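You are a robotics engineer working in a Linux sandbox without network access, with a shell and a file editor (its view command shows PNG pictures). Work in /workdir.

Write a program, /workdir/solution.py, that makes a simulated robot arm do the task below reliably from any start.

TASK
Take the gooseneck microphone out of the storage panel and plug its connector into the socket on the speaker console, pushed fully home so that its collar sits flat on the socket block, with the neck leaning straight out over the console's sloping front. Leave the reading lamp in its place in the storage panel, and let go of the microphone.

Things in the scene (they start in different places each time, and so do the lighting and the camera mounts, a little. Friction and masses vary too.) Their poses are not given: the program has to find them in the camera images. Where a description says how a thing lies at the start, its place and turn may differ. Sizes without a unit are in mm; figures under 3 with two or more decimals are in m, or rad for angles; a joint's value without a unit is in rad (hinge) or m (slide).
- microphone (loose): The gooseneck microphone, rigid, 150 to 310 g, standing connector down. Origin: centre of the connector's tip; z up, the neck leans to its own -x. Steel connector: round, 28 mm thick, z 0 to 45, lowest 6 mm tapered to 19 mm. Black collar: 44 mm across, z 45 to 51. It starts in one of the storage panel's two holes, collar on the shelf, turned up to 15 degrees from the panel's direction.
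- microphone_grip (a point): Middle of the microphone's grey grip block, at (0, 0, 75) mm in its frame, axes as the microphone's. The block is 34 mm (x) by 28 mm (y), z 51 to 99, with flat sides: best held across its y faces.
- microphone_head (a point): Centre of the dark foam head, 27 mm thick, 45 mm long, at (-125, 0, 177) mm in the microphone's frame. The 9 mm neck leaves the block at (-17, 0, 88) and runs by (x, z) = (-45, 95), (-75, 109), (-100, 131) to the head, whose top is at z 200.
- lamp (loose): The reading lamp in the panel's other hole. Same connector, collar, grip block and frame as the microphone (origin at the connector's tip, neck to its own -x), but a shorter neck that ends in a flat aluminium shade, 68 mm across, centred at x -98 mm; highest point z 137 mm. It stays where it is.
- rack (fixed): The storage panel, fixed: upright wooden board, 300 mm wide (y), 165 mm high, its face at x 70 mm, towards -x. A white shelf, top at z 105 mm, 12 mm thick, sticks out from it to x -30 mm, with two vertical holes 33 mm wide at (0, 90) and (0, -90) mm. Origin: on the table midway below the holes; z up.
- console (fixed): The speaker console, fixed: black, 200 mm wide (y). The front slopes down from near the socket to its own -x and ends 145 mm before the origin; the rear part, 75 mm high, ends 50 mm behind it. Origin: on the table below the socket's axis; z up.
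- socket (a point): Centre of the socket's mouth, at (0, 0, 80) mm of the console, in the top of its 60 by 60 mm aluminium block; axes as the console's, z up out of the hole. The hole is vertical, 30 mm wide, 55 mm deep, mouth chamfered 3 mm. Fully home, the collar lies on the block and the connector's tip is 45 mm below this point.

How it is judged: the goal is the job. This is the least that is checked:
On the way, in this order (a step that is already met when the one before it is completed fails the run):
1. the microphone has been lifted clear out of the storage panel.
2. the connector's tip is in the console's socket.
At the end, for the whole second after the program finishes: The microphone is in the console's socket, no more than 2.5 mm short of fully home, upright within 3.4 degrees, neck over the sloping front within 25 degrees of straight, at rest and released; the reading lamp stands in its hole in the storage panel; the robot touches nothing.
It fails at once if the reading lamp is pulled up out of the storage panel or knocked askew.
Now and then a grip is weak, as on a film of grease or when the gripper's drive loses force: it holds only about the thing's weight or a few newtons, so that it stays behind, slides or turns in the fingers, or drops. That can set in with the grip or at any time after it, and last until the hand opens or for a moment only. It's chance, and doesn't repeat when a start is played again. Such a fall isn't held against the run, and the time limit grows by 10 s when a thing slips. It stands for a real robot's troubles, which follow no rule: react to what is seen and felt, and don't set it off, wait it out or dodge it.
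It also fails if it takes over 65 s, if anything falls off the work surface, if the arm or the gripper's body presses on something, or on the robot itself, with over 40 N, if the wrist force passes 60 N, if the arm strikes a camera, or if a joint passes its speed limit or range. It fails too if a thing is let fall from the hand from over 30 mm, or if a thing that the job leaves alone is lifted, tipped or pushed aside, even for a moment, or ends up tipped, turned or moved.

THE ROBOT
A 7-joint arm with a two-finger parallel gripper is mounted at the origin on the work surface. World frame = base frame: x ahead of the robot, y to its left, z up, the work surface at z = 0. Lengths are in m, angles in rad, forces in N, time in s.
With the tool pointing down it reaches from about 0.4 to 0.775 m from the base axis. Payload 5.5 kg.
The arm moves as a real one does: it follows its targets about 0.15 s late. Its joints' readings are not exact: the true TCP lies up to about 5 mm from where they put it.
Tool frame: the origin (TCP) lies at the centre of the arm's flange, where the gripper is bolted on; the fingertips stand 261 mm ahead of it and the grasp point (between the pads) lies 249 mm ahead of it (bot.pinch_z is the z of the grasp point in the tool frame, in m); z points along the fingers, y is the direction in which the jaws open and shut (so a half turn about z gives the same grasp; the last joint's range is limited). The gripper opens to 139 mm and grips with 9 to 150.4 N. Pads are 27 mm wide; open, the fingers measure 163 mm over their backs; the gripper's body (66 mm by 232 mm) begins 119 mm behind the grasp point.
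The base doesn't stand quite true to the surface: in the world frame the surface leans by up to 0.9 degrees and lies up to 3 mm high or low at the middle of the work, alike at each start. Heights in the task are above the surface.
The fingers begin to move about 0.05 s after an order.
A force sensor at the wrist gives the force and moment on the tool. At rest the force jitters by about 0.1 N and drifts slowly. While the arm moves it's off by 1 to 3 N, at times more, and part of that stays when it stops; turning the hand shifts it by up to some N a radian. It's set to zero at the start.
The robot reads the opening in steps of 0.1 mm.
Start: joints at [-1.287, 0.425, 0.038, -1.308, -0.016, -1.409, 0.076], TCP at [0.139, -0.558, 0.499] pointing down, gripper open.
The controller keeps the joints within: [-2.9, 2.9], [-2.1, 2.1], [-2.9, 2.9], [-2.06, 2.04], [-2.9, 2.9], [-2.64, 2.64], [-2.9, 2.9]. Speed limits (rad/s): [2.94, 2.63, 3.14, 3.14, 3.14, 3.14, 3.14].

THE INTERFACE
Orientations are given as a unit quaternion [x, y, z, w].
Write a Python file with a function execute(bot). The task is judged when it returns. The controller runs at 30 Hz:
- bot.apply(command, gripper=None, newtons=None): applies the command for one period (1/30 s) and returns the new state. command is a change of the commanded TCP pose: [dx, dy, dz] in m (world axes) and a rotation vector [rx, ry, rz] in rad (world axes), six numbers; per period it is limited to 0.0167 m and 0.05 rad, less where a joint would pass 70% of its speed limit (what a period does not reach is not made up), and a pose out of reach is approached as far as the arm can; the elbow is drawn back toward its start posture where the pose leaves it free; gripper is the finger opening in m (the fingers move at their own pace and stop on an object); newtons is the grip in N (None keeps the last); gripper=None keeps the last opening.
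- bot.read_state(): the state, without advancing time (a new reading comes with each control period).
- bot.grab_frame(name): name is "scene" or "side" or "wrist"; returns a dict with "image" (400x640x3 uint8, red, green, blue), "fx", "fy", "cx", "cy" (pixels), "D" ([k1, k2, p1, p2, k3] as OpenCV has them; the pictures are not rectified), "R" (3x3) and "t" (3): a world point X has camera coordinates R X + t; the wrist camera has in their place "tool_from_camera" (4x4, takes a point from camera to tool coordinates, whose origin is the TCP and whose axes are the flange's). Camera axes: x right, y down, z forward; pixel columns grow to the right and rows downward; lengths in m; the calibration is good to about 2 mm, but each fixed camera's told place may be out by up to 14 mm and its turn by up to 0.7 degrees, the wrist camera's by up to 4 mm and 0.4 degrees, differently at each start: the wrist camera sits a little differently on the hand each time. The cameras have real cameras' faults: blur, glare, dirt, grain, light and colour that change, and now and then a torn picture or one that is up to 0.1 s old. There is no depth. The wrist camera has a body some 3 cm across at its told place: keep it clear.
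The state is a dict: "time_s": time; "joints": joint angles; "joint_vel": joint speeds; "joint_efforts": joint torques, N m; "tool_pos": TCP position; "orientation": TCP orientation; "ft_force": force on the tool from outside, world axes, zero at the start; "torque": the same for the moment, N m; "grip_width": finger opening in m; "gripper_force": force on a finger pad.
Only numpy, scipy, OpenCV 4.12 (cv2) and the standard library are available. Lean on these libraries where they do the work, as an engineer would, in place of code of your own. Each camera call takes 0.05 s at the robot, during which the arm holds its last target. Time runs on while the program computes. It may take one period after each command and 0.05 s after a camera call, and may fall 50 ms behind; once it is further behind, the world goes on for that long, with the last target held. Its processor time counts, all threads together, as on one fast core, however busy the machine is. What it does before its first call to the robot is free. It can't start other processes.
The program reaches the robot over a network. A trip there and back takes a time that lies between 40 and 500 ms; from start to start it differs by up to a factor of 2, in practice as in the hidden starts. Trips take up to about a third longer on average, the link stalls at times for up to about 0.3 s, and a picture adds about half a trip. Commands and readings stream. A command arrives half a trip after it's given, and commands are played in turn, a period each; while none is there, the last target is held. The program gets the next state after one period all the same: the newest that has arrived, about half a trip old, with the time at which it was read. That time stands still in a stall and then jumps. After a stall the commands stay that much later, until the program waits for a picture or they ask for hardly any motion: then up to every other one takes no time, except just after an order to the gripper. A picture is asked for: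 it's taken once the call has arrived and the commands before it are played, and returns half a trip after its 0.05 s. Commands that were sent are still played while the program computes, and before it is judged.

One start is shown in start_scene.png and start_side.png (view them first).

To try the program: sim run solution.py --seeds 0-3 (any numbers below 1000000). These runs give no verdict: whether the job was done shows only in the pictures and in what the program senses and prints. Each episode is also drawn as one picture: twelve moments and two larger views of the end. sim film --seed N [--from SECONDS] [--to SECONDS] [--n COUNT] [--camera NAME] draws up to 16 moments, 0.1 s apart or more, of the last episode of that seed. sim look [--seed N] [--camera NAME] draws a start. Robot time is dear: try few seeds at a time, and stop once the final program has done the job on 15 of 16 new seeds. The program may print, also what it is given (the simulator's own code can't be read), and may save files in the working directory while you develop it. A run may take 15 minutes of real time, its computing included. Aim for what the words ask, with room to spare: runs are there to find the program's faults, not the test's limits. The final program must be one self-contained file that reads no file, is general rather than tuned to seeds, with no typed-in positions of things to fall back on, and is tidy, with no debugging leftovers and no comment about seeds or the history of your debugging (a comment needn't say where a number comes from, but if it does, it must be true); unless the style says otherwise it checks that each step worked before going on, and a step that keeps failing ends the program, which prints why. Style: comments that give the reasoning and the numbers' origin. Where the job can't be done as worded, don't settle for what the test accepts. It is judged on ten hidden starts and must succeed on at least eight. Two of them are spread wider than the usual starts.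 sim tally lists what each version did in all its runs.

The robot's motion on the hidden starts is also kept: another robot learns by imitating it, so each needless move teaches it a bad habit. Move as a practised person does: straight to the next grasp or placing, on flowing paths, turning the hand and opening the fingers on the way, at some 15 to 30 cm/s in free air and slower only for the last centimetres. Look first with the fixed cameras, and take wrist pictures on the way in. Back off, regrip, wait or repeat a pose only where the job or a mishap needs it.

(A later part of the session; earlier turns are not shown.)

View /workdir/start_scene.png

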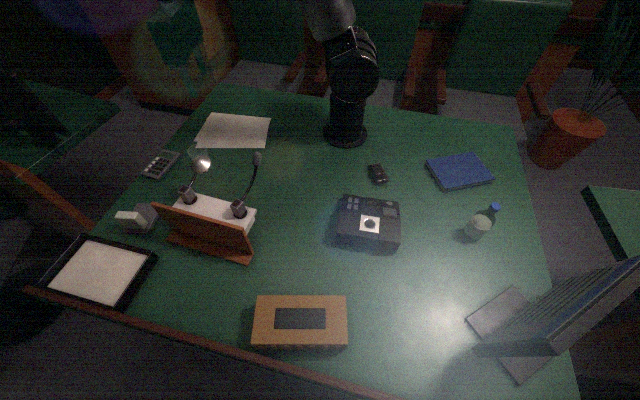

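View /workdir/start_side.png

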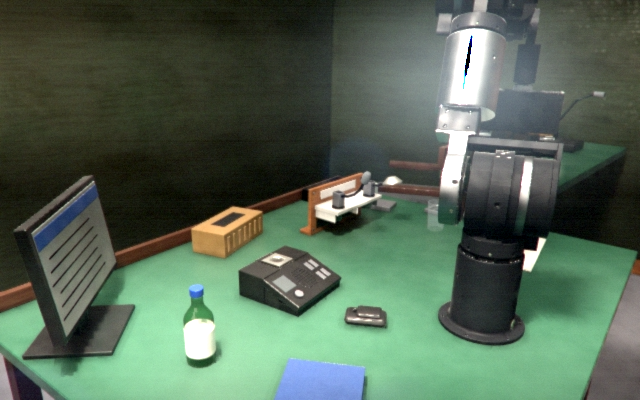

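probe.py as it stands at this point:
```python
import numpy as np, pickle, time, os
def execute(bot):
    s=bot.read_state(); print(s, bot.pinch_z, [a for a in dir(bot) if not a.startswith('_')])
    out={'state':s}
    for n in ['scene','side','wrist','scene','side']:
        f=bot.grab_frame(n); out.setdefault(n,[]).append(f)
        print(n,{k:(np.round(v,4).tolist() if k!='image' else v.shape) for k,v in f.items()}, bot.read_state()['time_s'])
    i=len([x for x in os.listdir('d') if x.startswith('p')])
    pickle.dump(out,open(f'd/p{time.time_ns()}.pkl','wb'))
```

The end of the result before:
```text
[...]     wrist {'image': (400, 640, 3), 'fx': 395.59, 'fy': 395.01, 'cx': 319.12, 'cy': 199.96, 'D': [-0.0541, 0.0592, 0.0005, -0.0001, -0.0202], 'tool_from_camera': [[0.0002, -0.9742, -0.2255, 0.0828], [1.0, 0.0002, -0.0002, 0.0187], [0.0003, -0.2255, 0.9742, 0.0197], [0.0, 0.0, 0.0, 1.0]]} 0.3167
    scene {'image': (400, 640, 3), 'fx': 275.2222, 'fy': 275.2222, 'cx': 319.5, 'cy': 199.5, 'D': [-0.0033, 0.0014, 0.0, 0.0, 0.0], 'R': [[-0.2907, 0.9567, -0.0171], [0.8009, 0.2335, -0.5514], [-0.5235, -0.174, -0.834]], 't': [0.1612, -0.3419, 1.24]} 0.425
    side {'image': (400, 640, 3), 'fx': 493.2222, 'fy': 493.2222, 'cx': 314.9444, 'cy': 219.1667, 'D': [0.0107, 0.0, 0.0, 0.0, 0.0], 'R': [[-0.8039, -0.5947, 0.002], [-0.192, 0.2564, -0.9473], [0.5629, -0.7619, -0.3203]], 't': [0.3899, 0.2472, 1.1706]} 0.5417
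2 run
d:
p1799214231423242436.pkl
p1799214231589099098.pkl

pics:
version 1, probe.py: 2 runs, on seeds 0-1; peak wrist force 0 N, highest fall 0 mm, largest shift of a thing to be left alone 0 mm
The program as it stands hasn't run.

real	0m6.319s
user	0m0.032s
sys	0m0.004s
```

```bash
cd /workdir; time sim run probe.py --seeds 2-23 >/dev/null; ls d | wc -l; sim look --seed 3; sim look --seed 3 --camera wrist;  ls pics; cat > mont.py <<'E'
import pickle,glob,cv2,numpy as np
P=[pickle.load(open(f,'rb')) for f in sorted(glob.glob('d/p*.pkl'))]
for n in ['scene','side','wrist']:
  for k in range(2):
    ims=[p[n][0]['image'][...,::-1] for p in P[k*12:k*12+12]]
    cv2.imwrite(f'm_{n}{k}.png',np.vstack([np.hstack(ims[i*3:i*3+3]) for i in range(4)]))
for p in P: print([np.round(-np.array(p[n][0]['R']).T@p[n][0]['t'],3) for n in ['scene','side']])
E
python3 mont.py
```

```text
24
picture: /workdir/pics/look_1.png
picture: /workdir/pics/look_2.png
look_1.png
look_2.png
[array([0.97 , 0.141, 0.848]), array([-0.298,  1.06 ,  0.608])]
[array([0.982, 0.118, 0.856]), array([-0.315,  1.064,  0.612])]
[array([0.952, 0.151, 0.842]), array([-0.311,  1.076,  0.618])]
[array([0.972, 0.153, 0.843]), array([-0.297,  1.082,  0.608])]
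[array([0.998, 0.145, 0.849]), array([-0.313,  1.059,  0.631])]
[array([0.994, 0.141, 0.845]), array([-0.322,  1.069,  0.607])]
[array([0.986, 0.153, 0.859]), array([-0.316,  1.095,  0.604])]
[array([0.986, 0.162, 0.844]), array([-0.292,  1.077,  0.612])]
[array([0.955, 0.131, 0.826]), array([-0.324,  1.062,  0.61 ])]
[array([0.949, 0.143, 0.855]), array([-0.324,  1.087,  0.607])]
[array([0.993, 0.139, 0.831]), array([-0.305,  1.094,  0.61 ])]
[array([0.993, 0.155, 0.827]), array([-0.3  ,  1.089,  0.632])]
[array([0.963, 0.135, 0.857]), array([-0.295,  1.049,  0.625])]
[array([0.951, 0.157, 0.828]), array([-0.291,  1.065,  0.625])]
[array([0.961, 0.13 , 0.817]), array([-0.295,  1.072,  0.609])]
[array([0.971, 0.158, 0.83 ]), array([-0.319,  1.081,  0.598])]
[array([0.954, 0.163, 0.864]), array([-0.322,  1.055,  0.621])]
[array([0.969, 0.149, 0.831]), array([-0.3  ,  1.069,  0.599])]
[array([0.991, 0.142, 0.851]), array([-0.315,  1.074,  0.596])]
[array([0.99 , 0.144, 0.84 ]), array([-0.303,  1.064,  0.613])]
[array([0.958, 0.141, 0.838]), array([-0.306,  1.059,  0.59 ])]
[array([0.987, 0.15 , 0.849]), array([-0.32 ,  1.078,  0.581])]
[array([0.987, 0.153, 0.854]), array([-0.314,  1.063,  0.614])]
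[array([0.98 , 0.133, 0.829]), array([-0.289,  1.053,  0.607])]

real	0m48.456s
user	0m0.026s
sys	0m0.016s
```

View /workdir/m_scene0.png

View /workdir/m_side0.png

View /workdir/m_wrist0.png

View /workdir/m_scene1.png

View /workdir/m_side1.png

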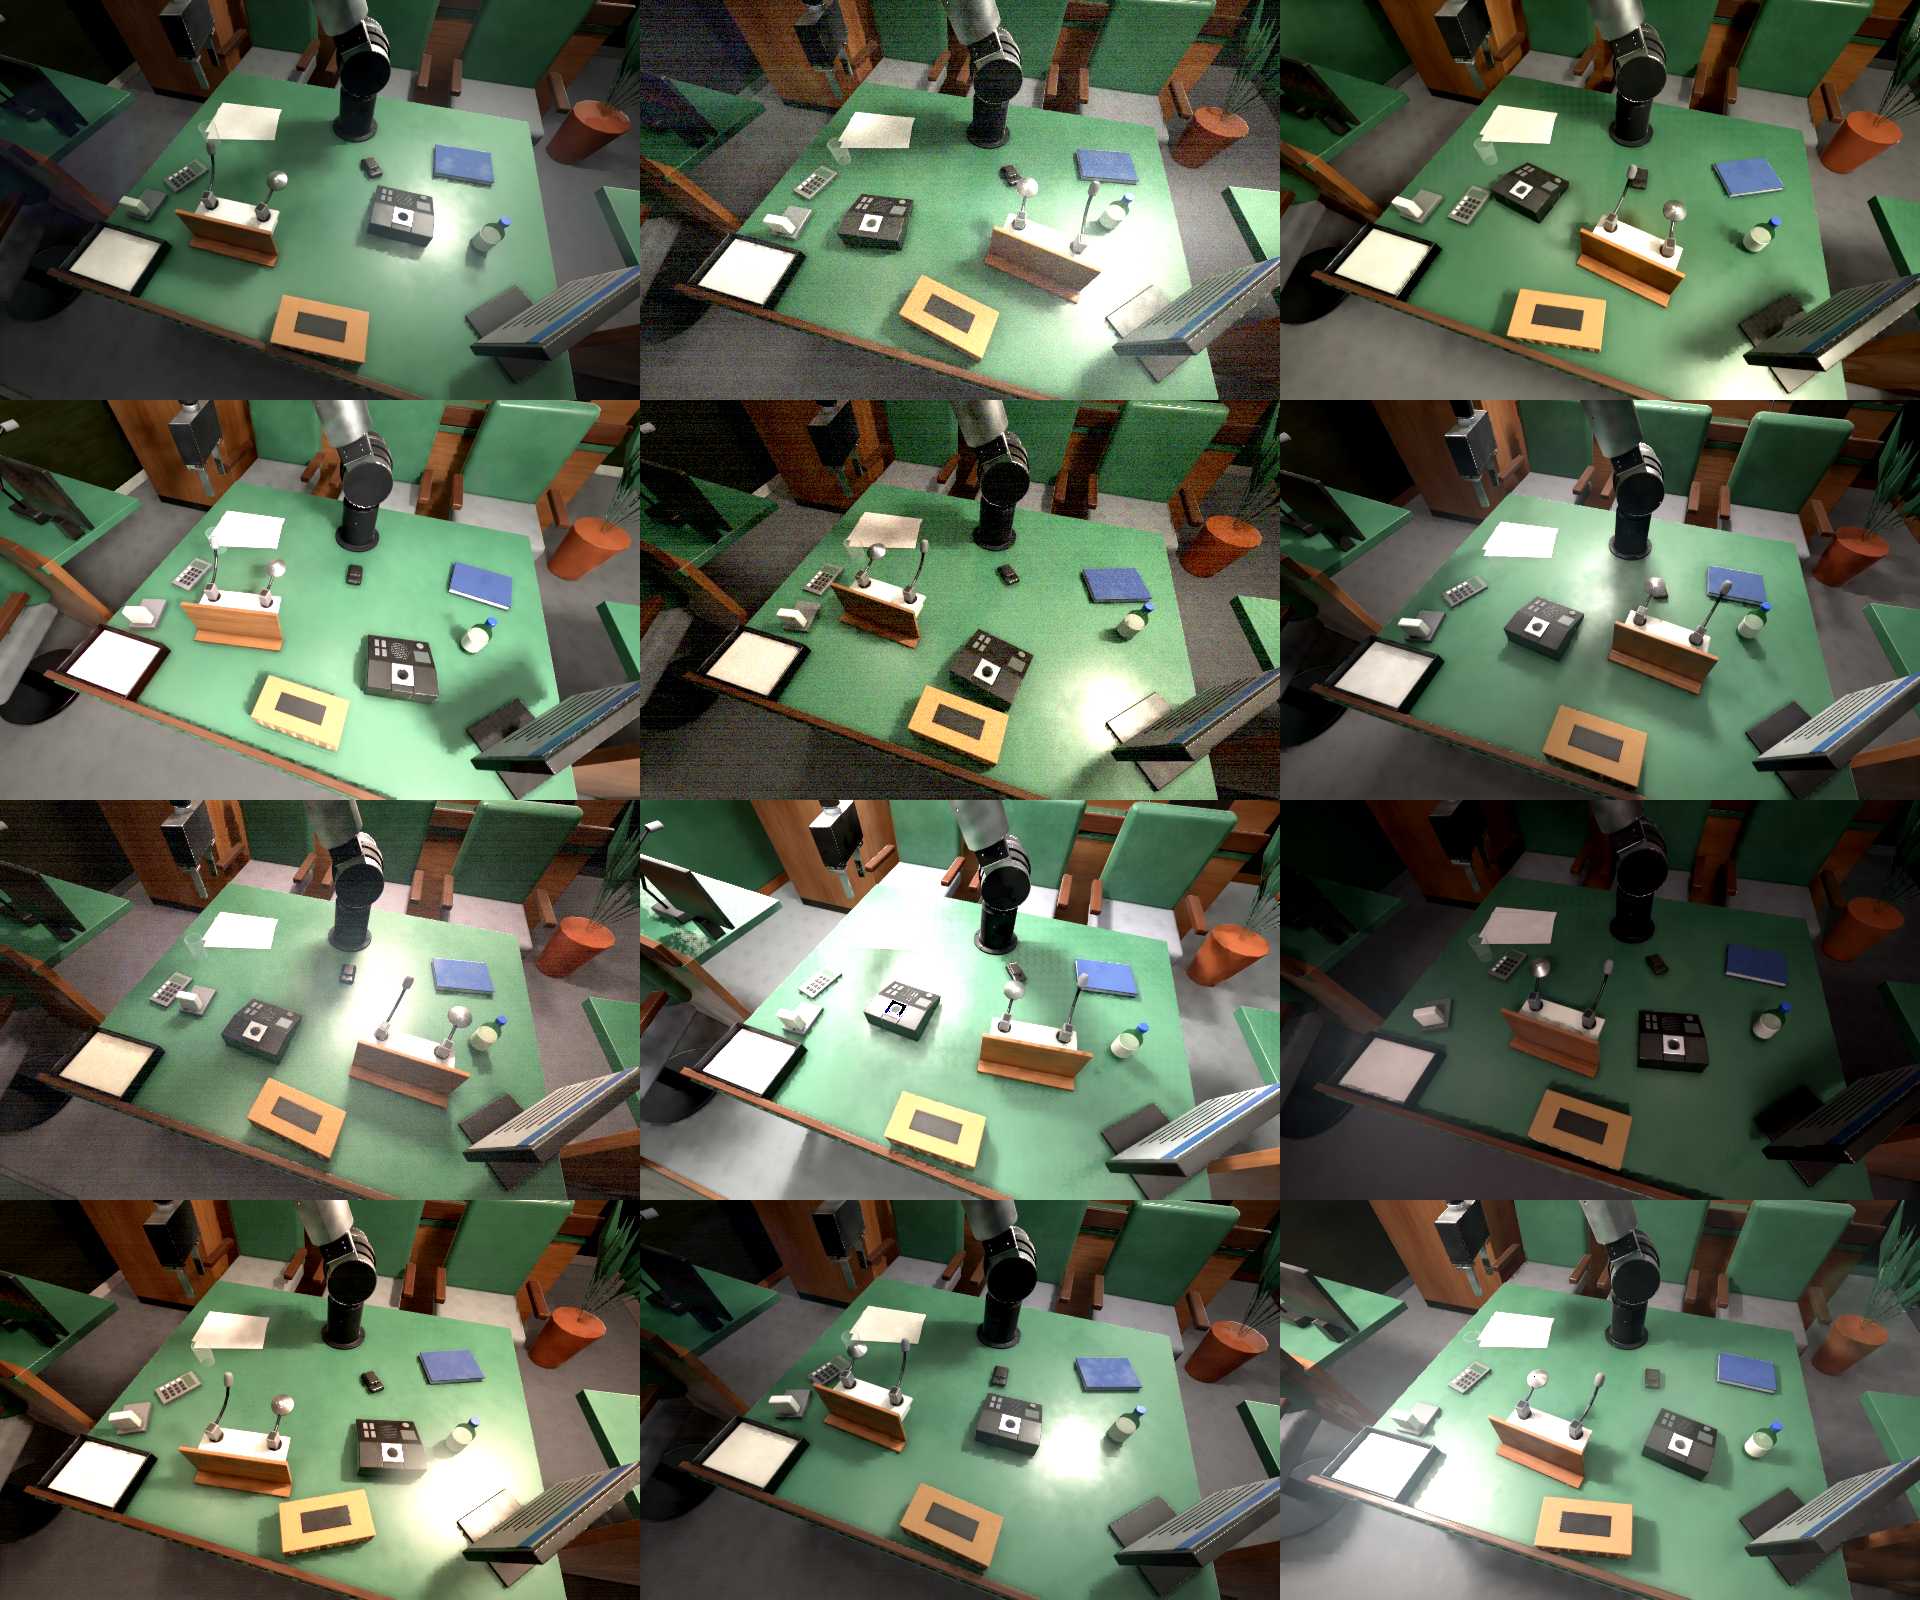

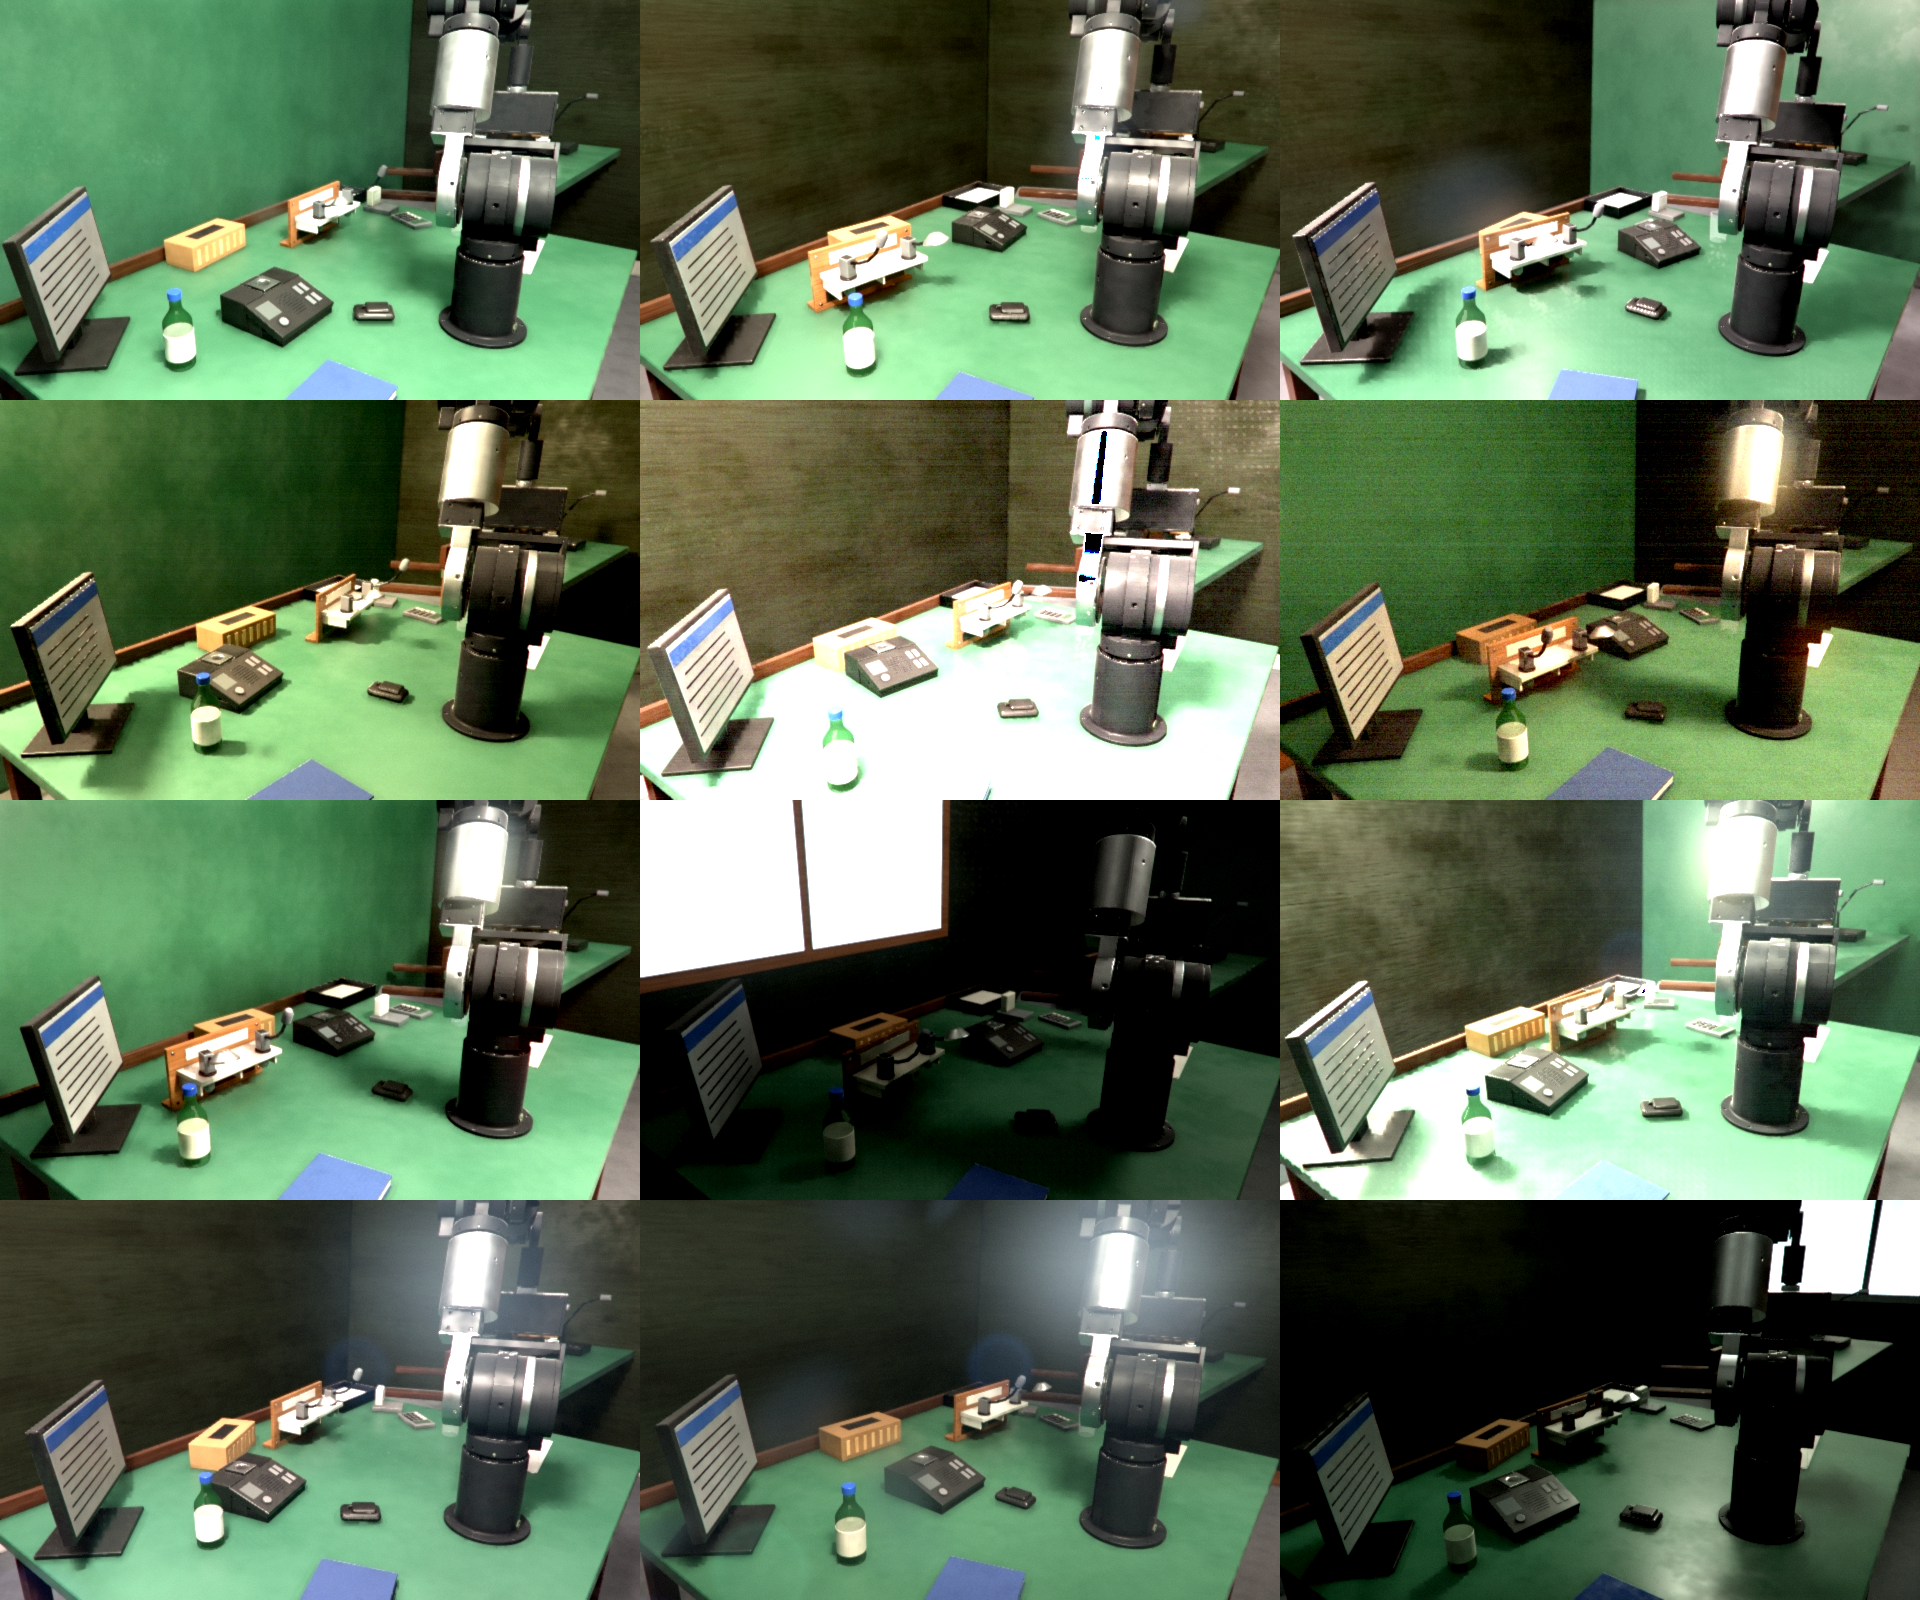

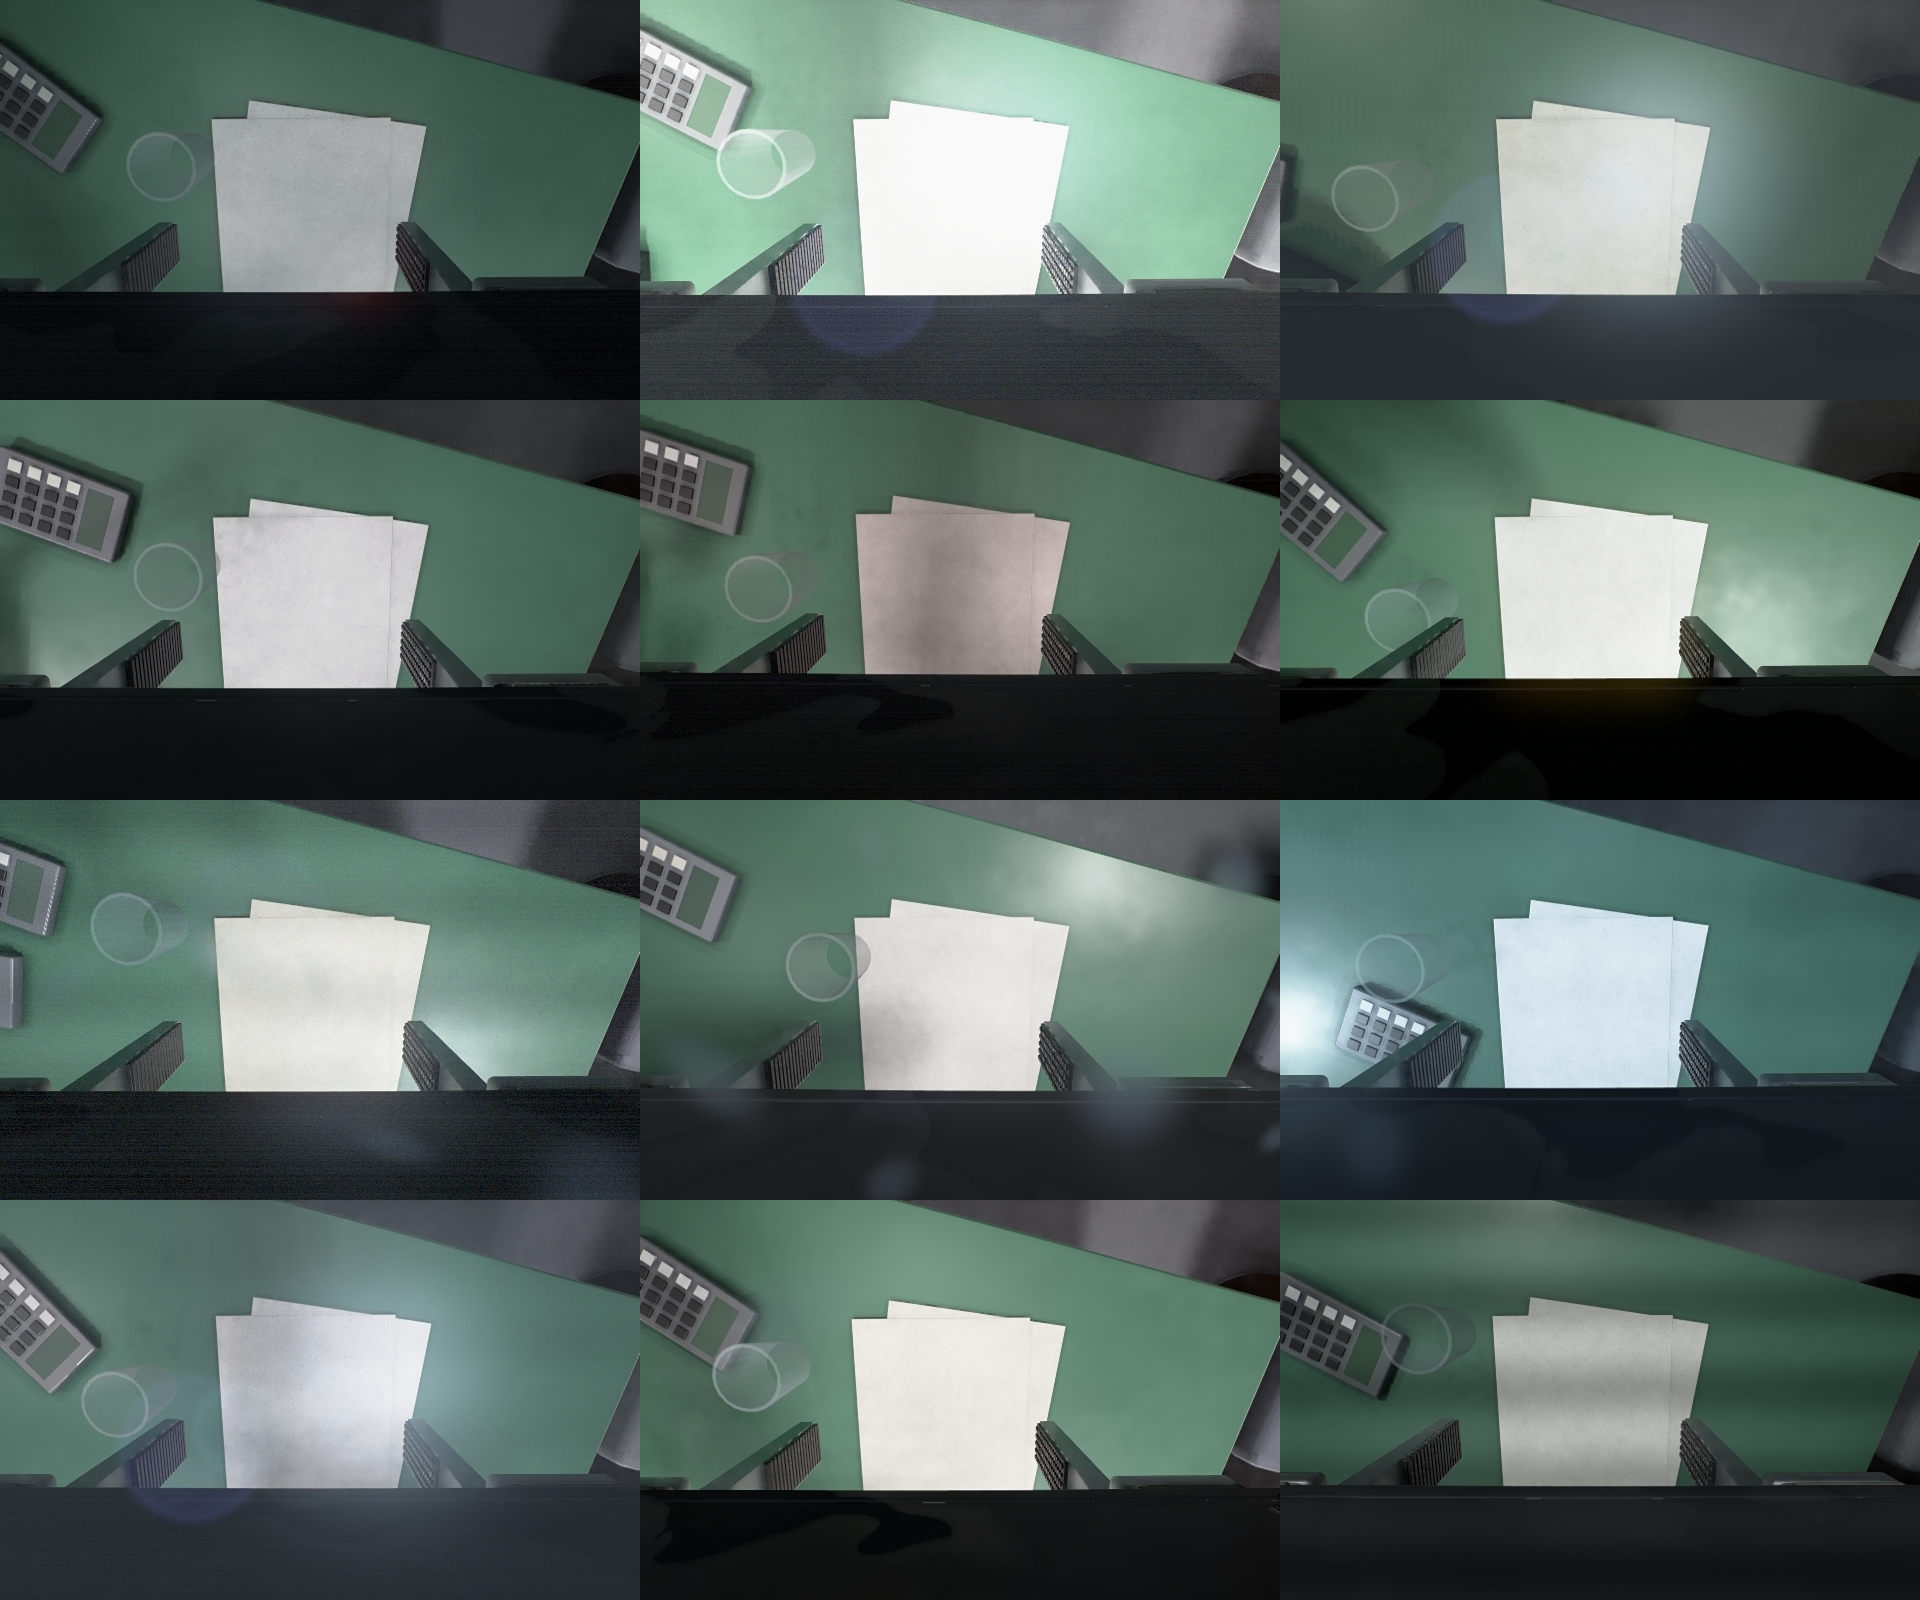

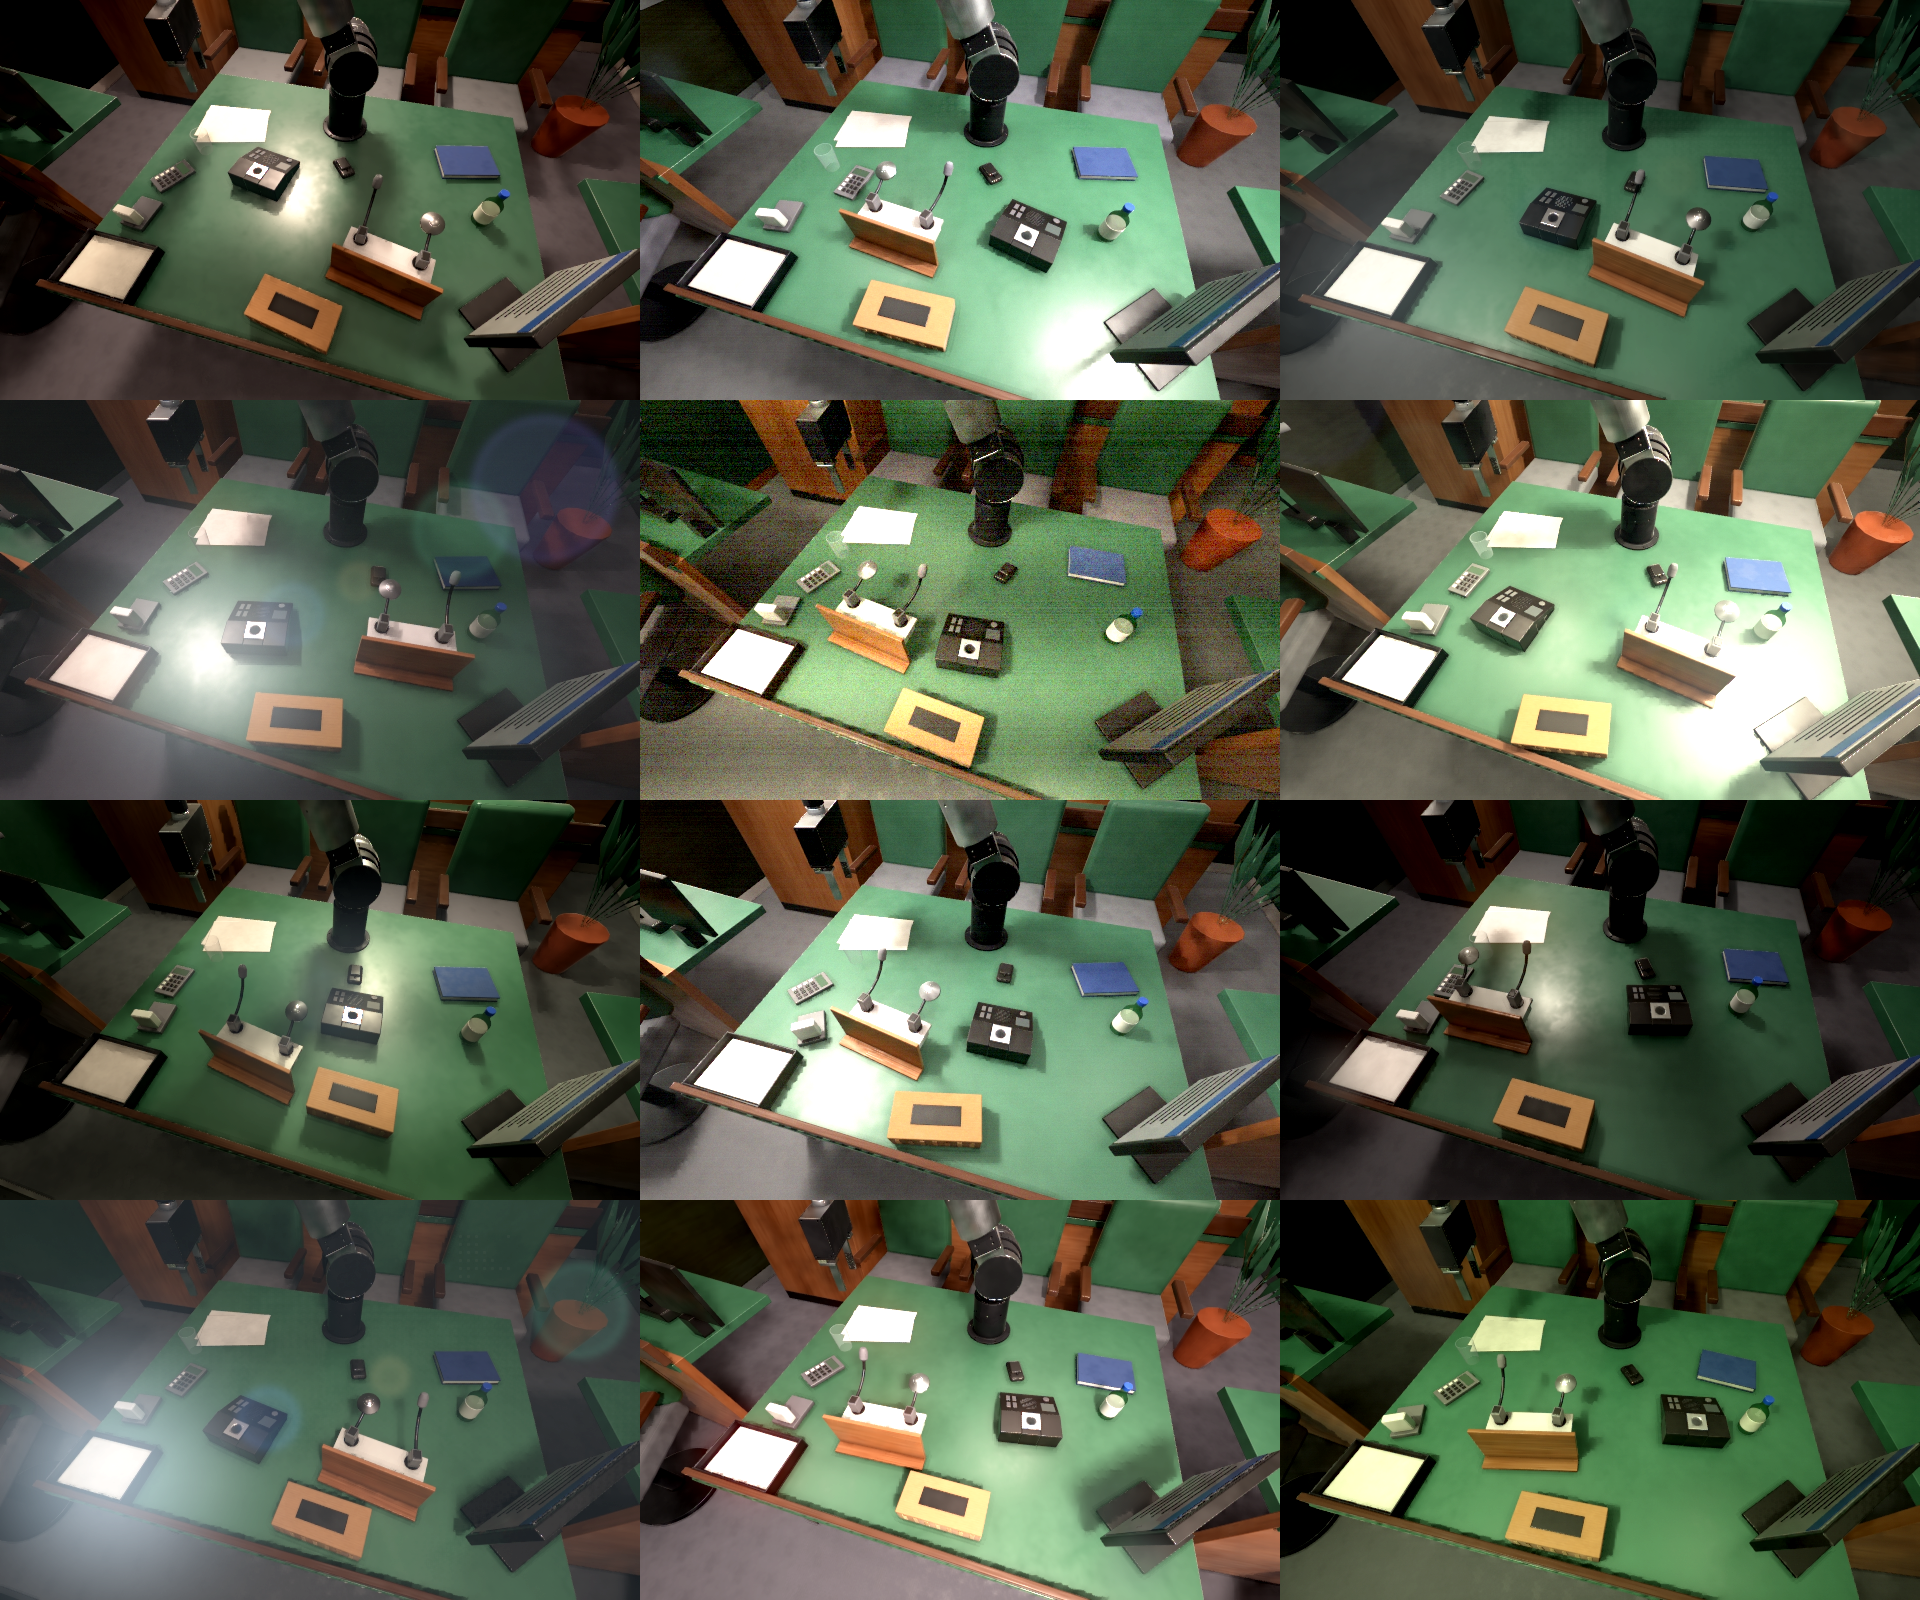

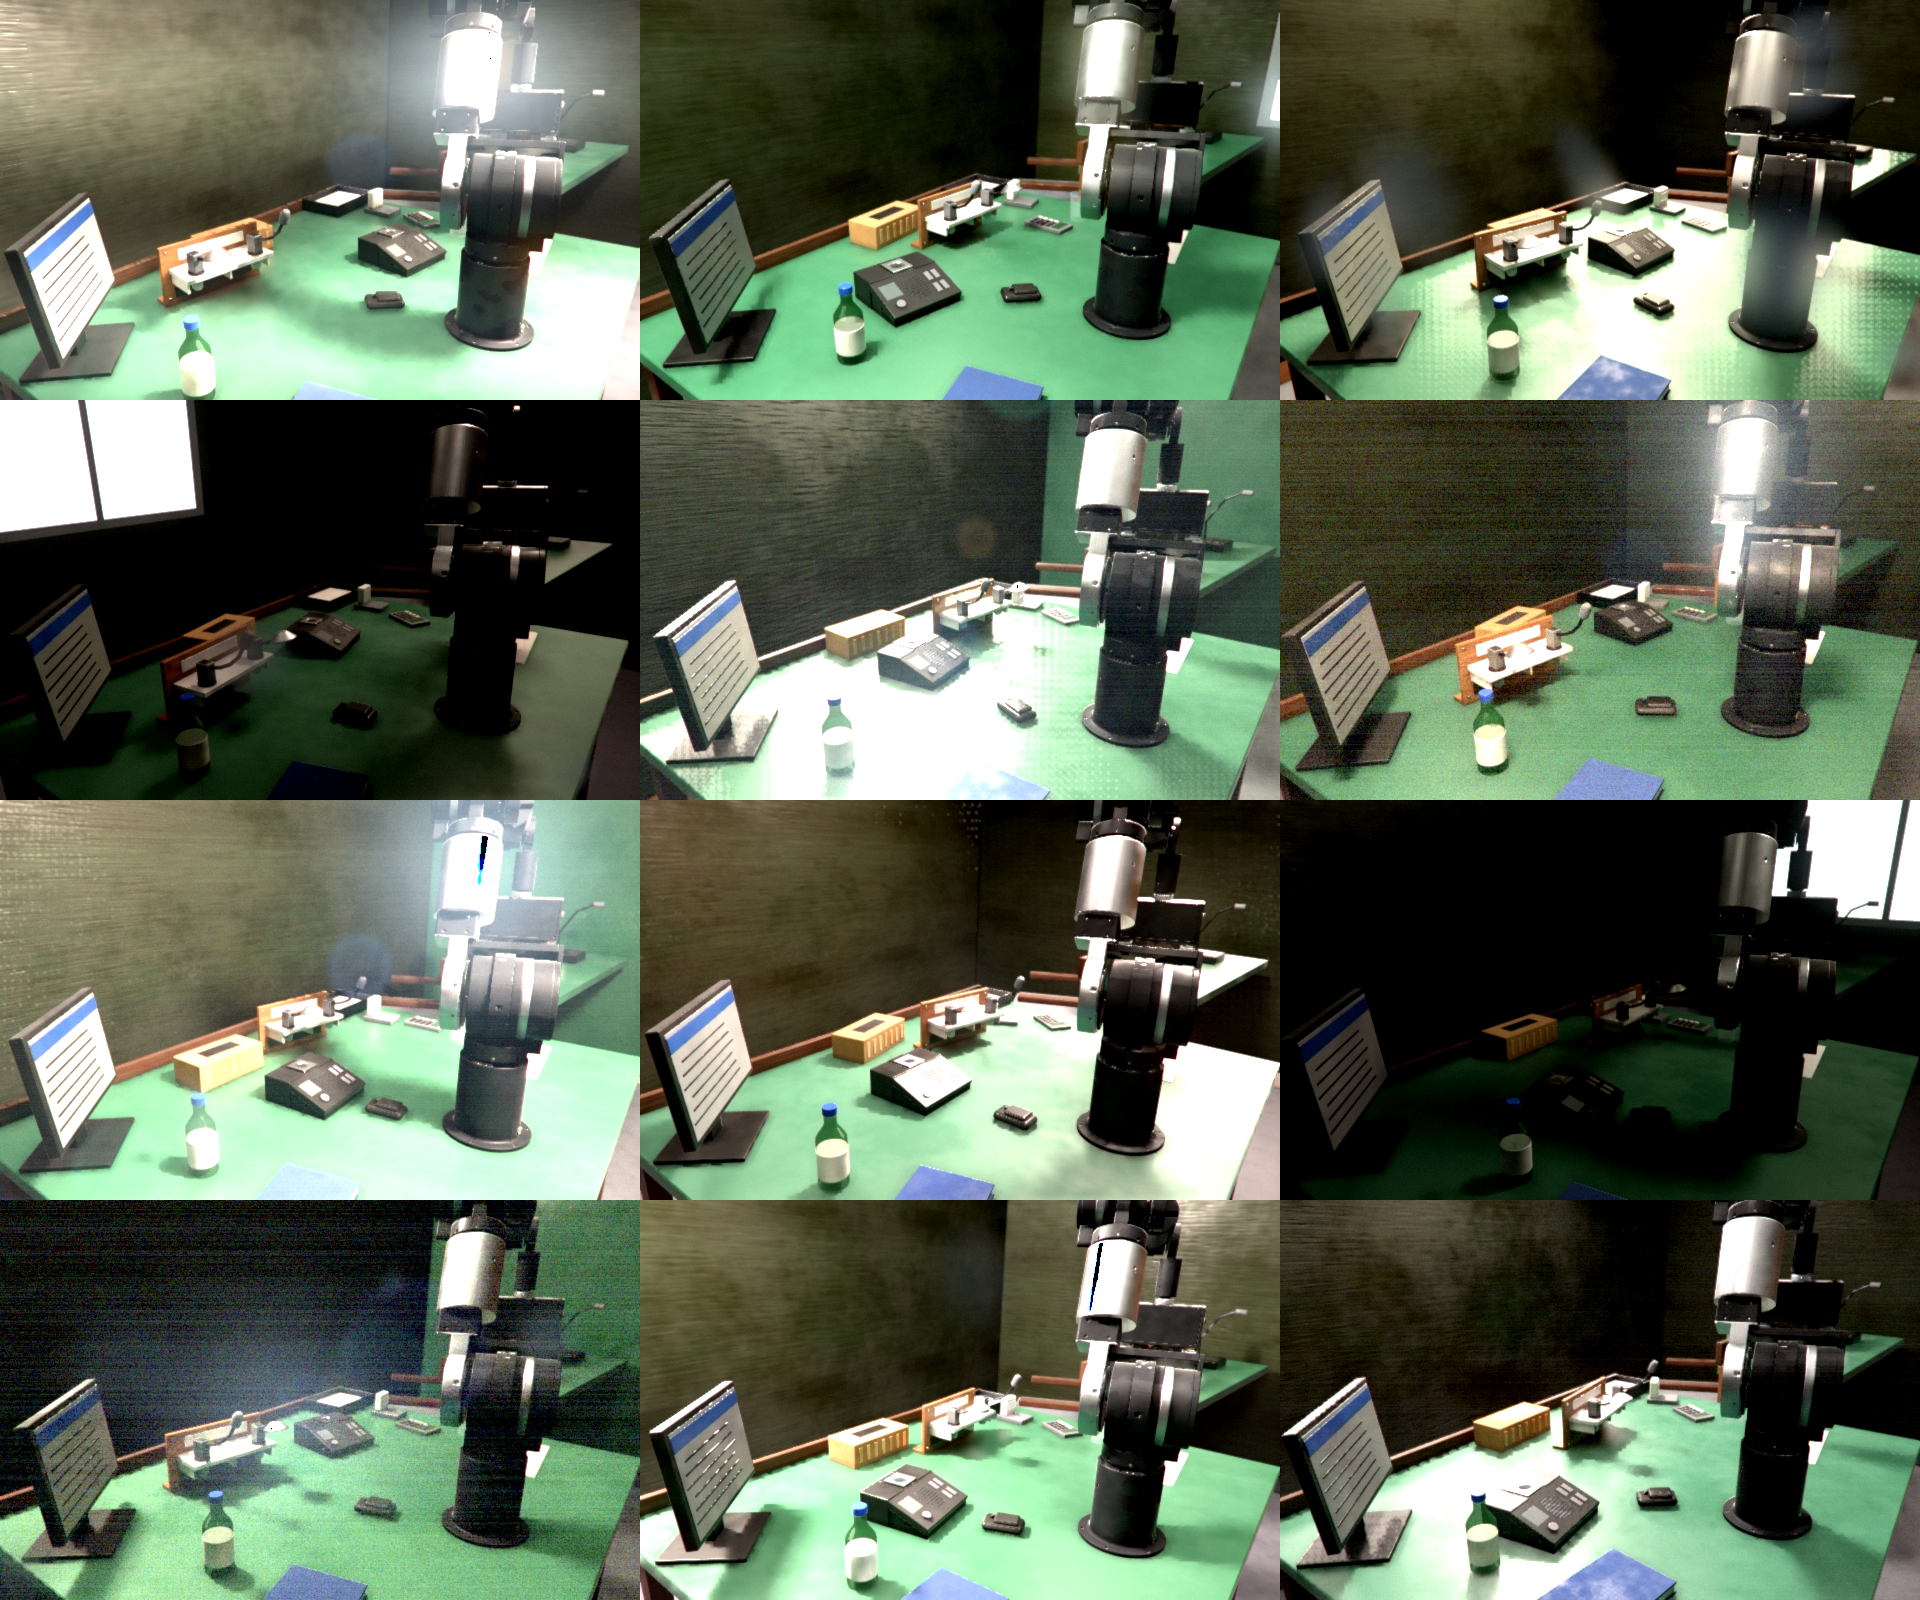

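```bash
cd /workdir; cat > t.py <<'E'
import pickle,glob,cv2,numpy as np
P=[pickle.load(open(f,'rb')) for f in sorted(glob.glob('d/p*.pkl'))]
def bp(f,u,v,z):
    R=np.array(f['R']);c=-R.T@f['t'];d=R.T@[(u-f['cx'])/f['fx'],(v-f['cy'])/f['fy'],1];return c+d*(z-c[2])/d[2]
f=P[0]['scene'][0]
print(bp(f,402,216,.08),bp(f,209,198,.145),bp(f,263,211,.145))
f=P[3]['scene'][0]
print(bp(f,402,275,.08),bp(f,212,191,.145),bp(f,267,197,.145))
cv2.imwrite('z.png',np.vstack([cv2.resize(P[3]['scene'][0]['image'][120:320,150:470,::-1],None,fx=4,fy=4,interpolation=cv2.INTER_CUBIC),cv2.resize(P[1]['side'][0]['image'][170:330,120:440,::-1],None,fx=4,fy=4,interpolation=cv2.INTER_CUBIC)]))
E
python3 t.py
```

View /workdir/z.png

```text
[0.47418273 0.25308777 0.08      ] [ 0.61895048 -0.33595537  0.145     ] [ 0.6152048 -0.1557546  0.145    ]
[0.63010918 0.27558354 0.08      ] [ 0.5660741  -0.35728791  0.145     ] [ 0.53431552 -0.17712218  0.145     ]
```

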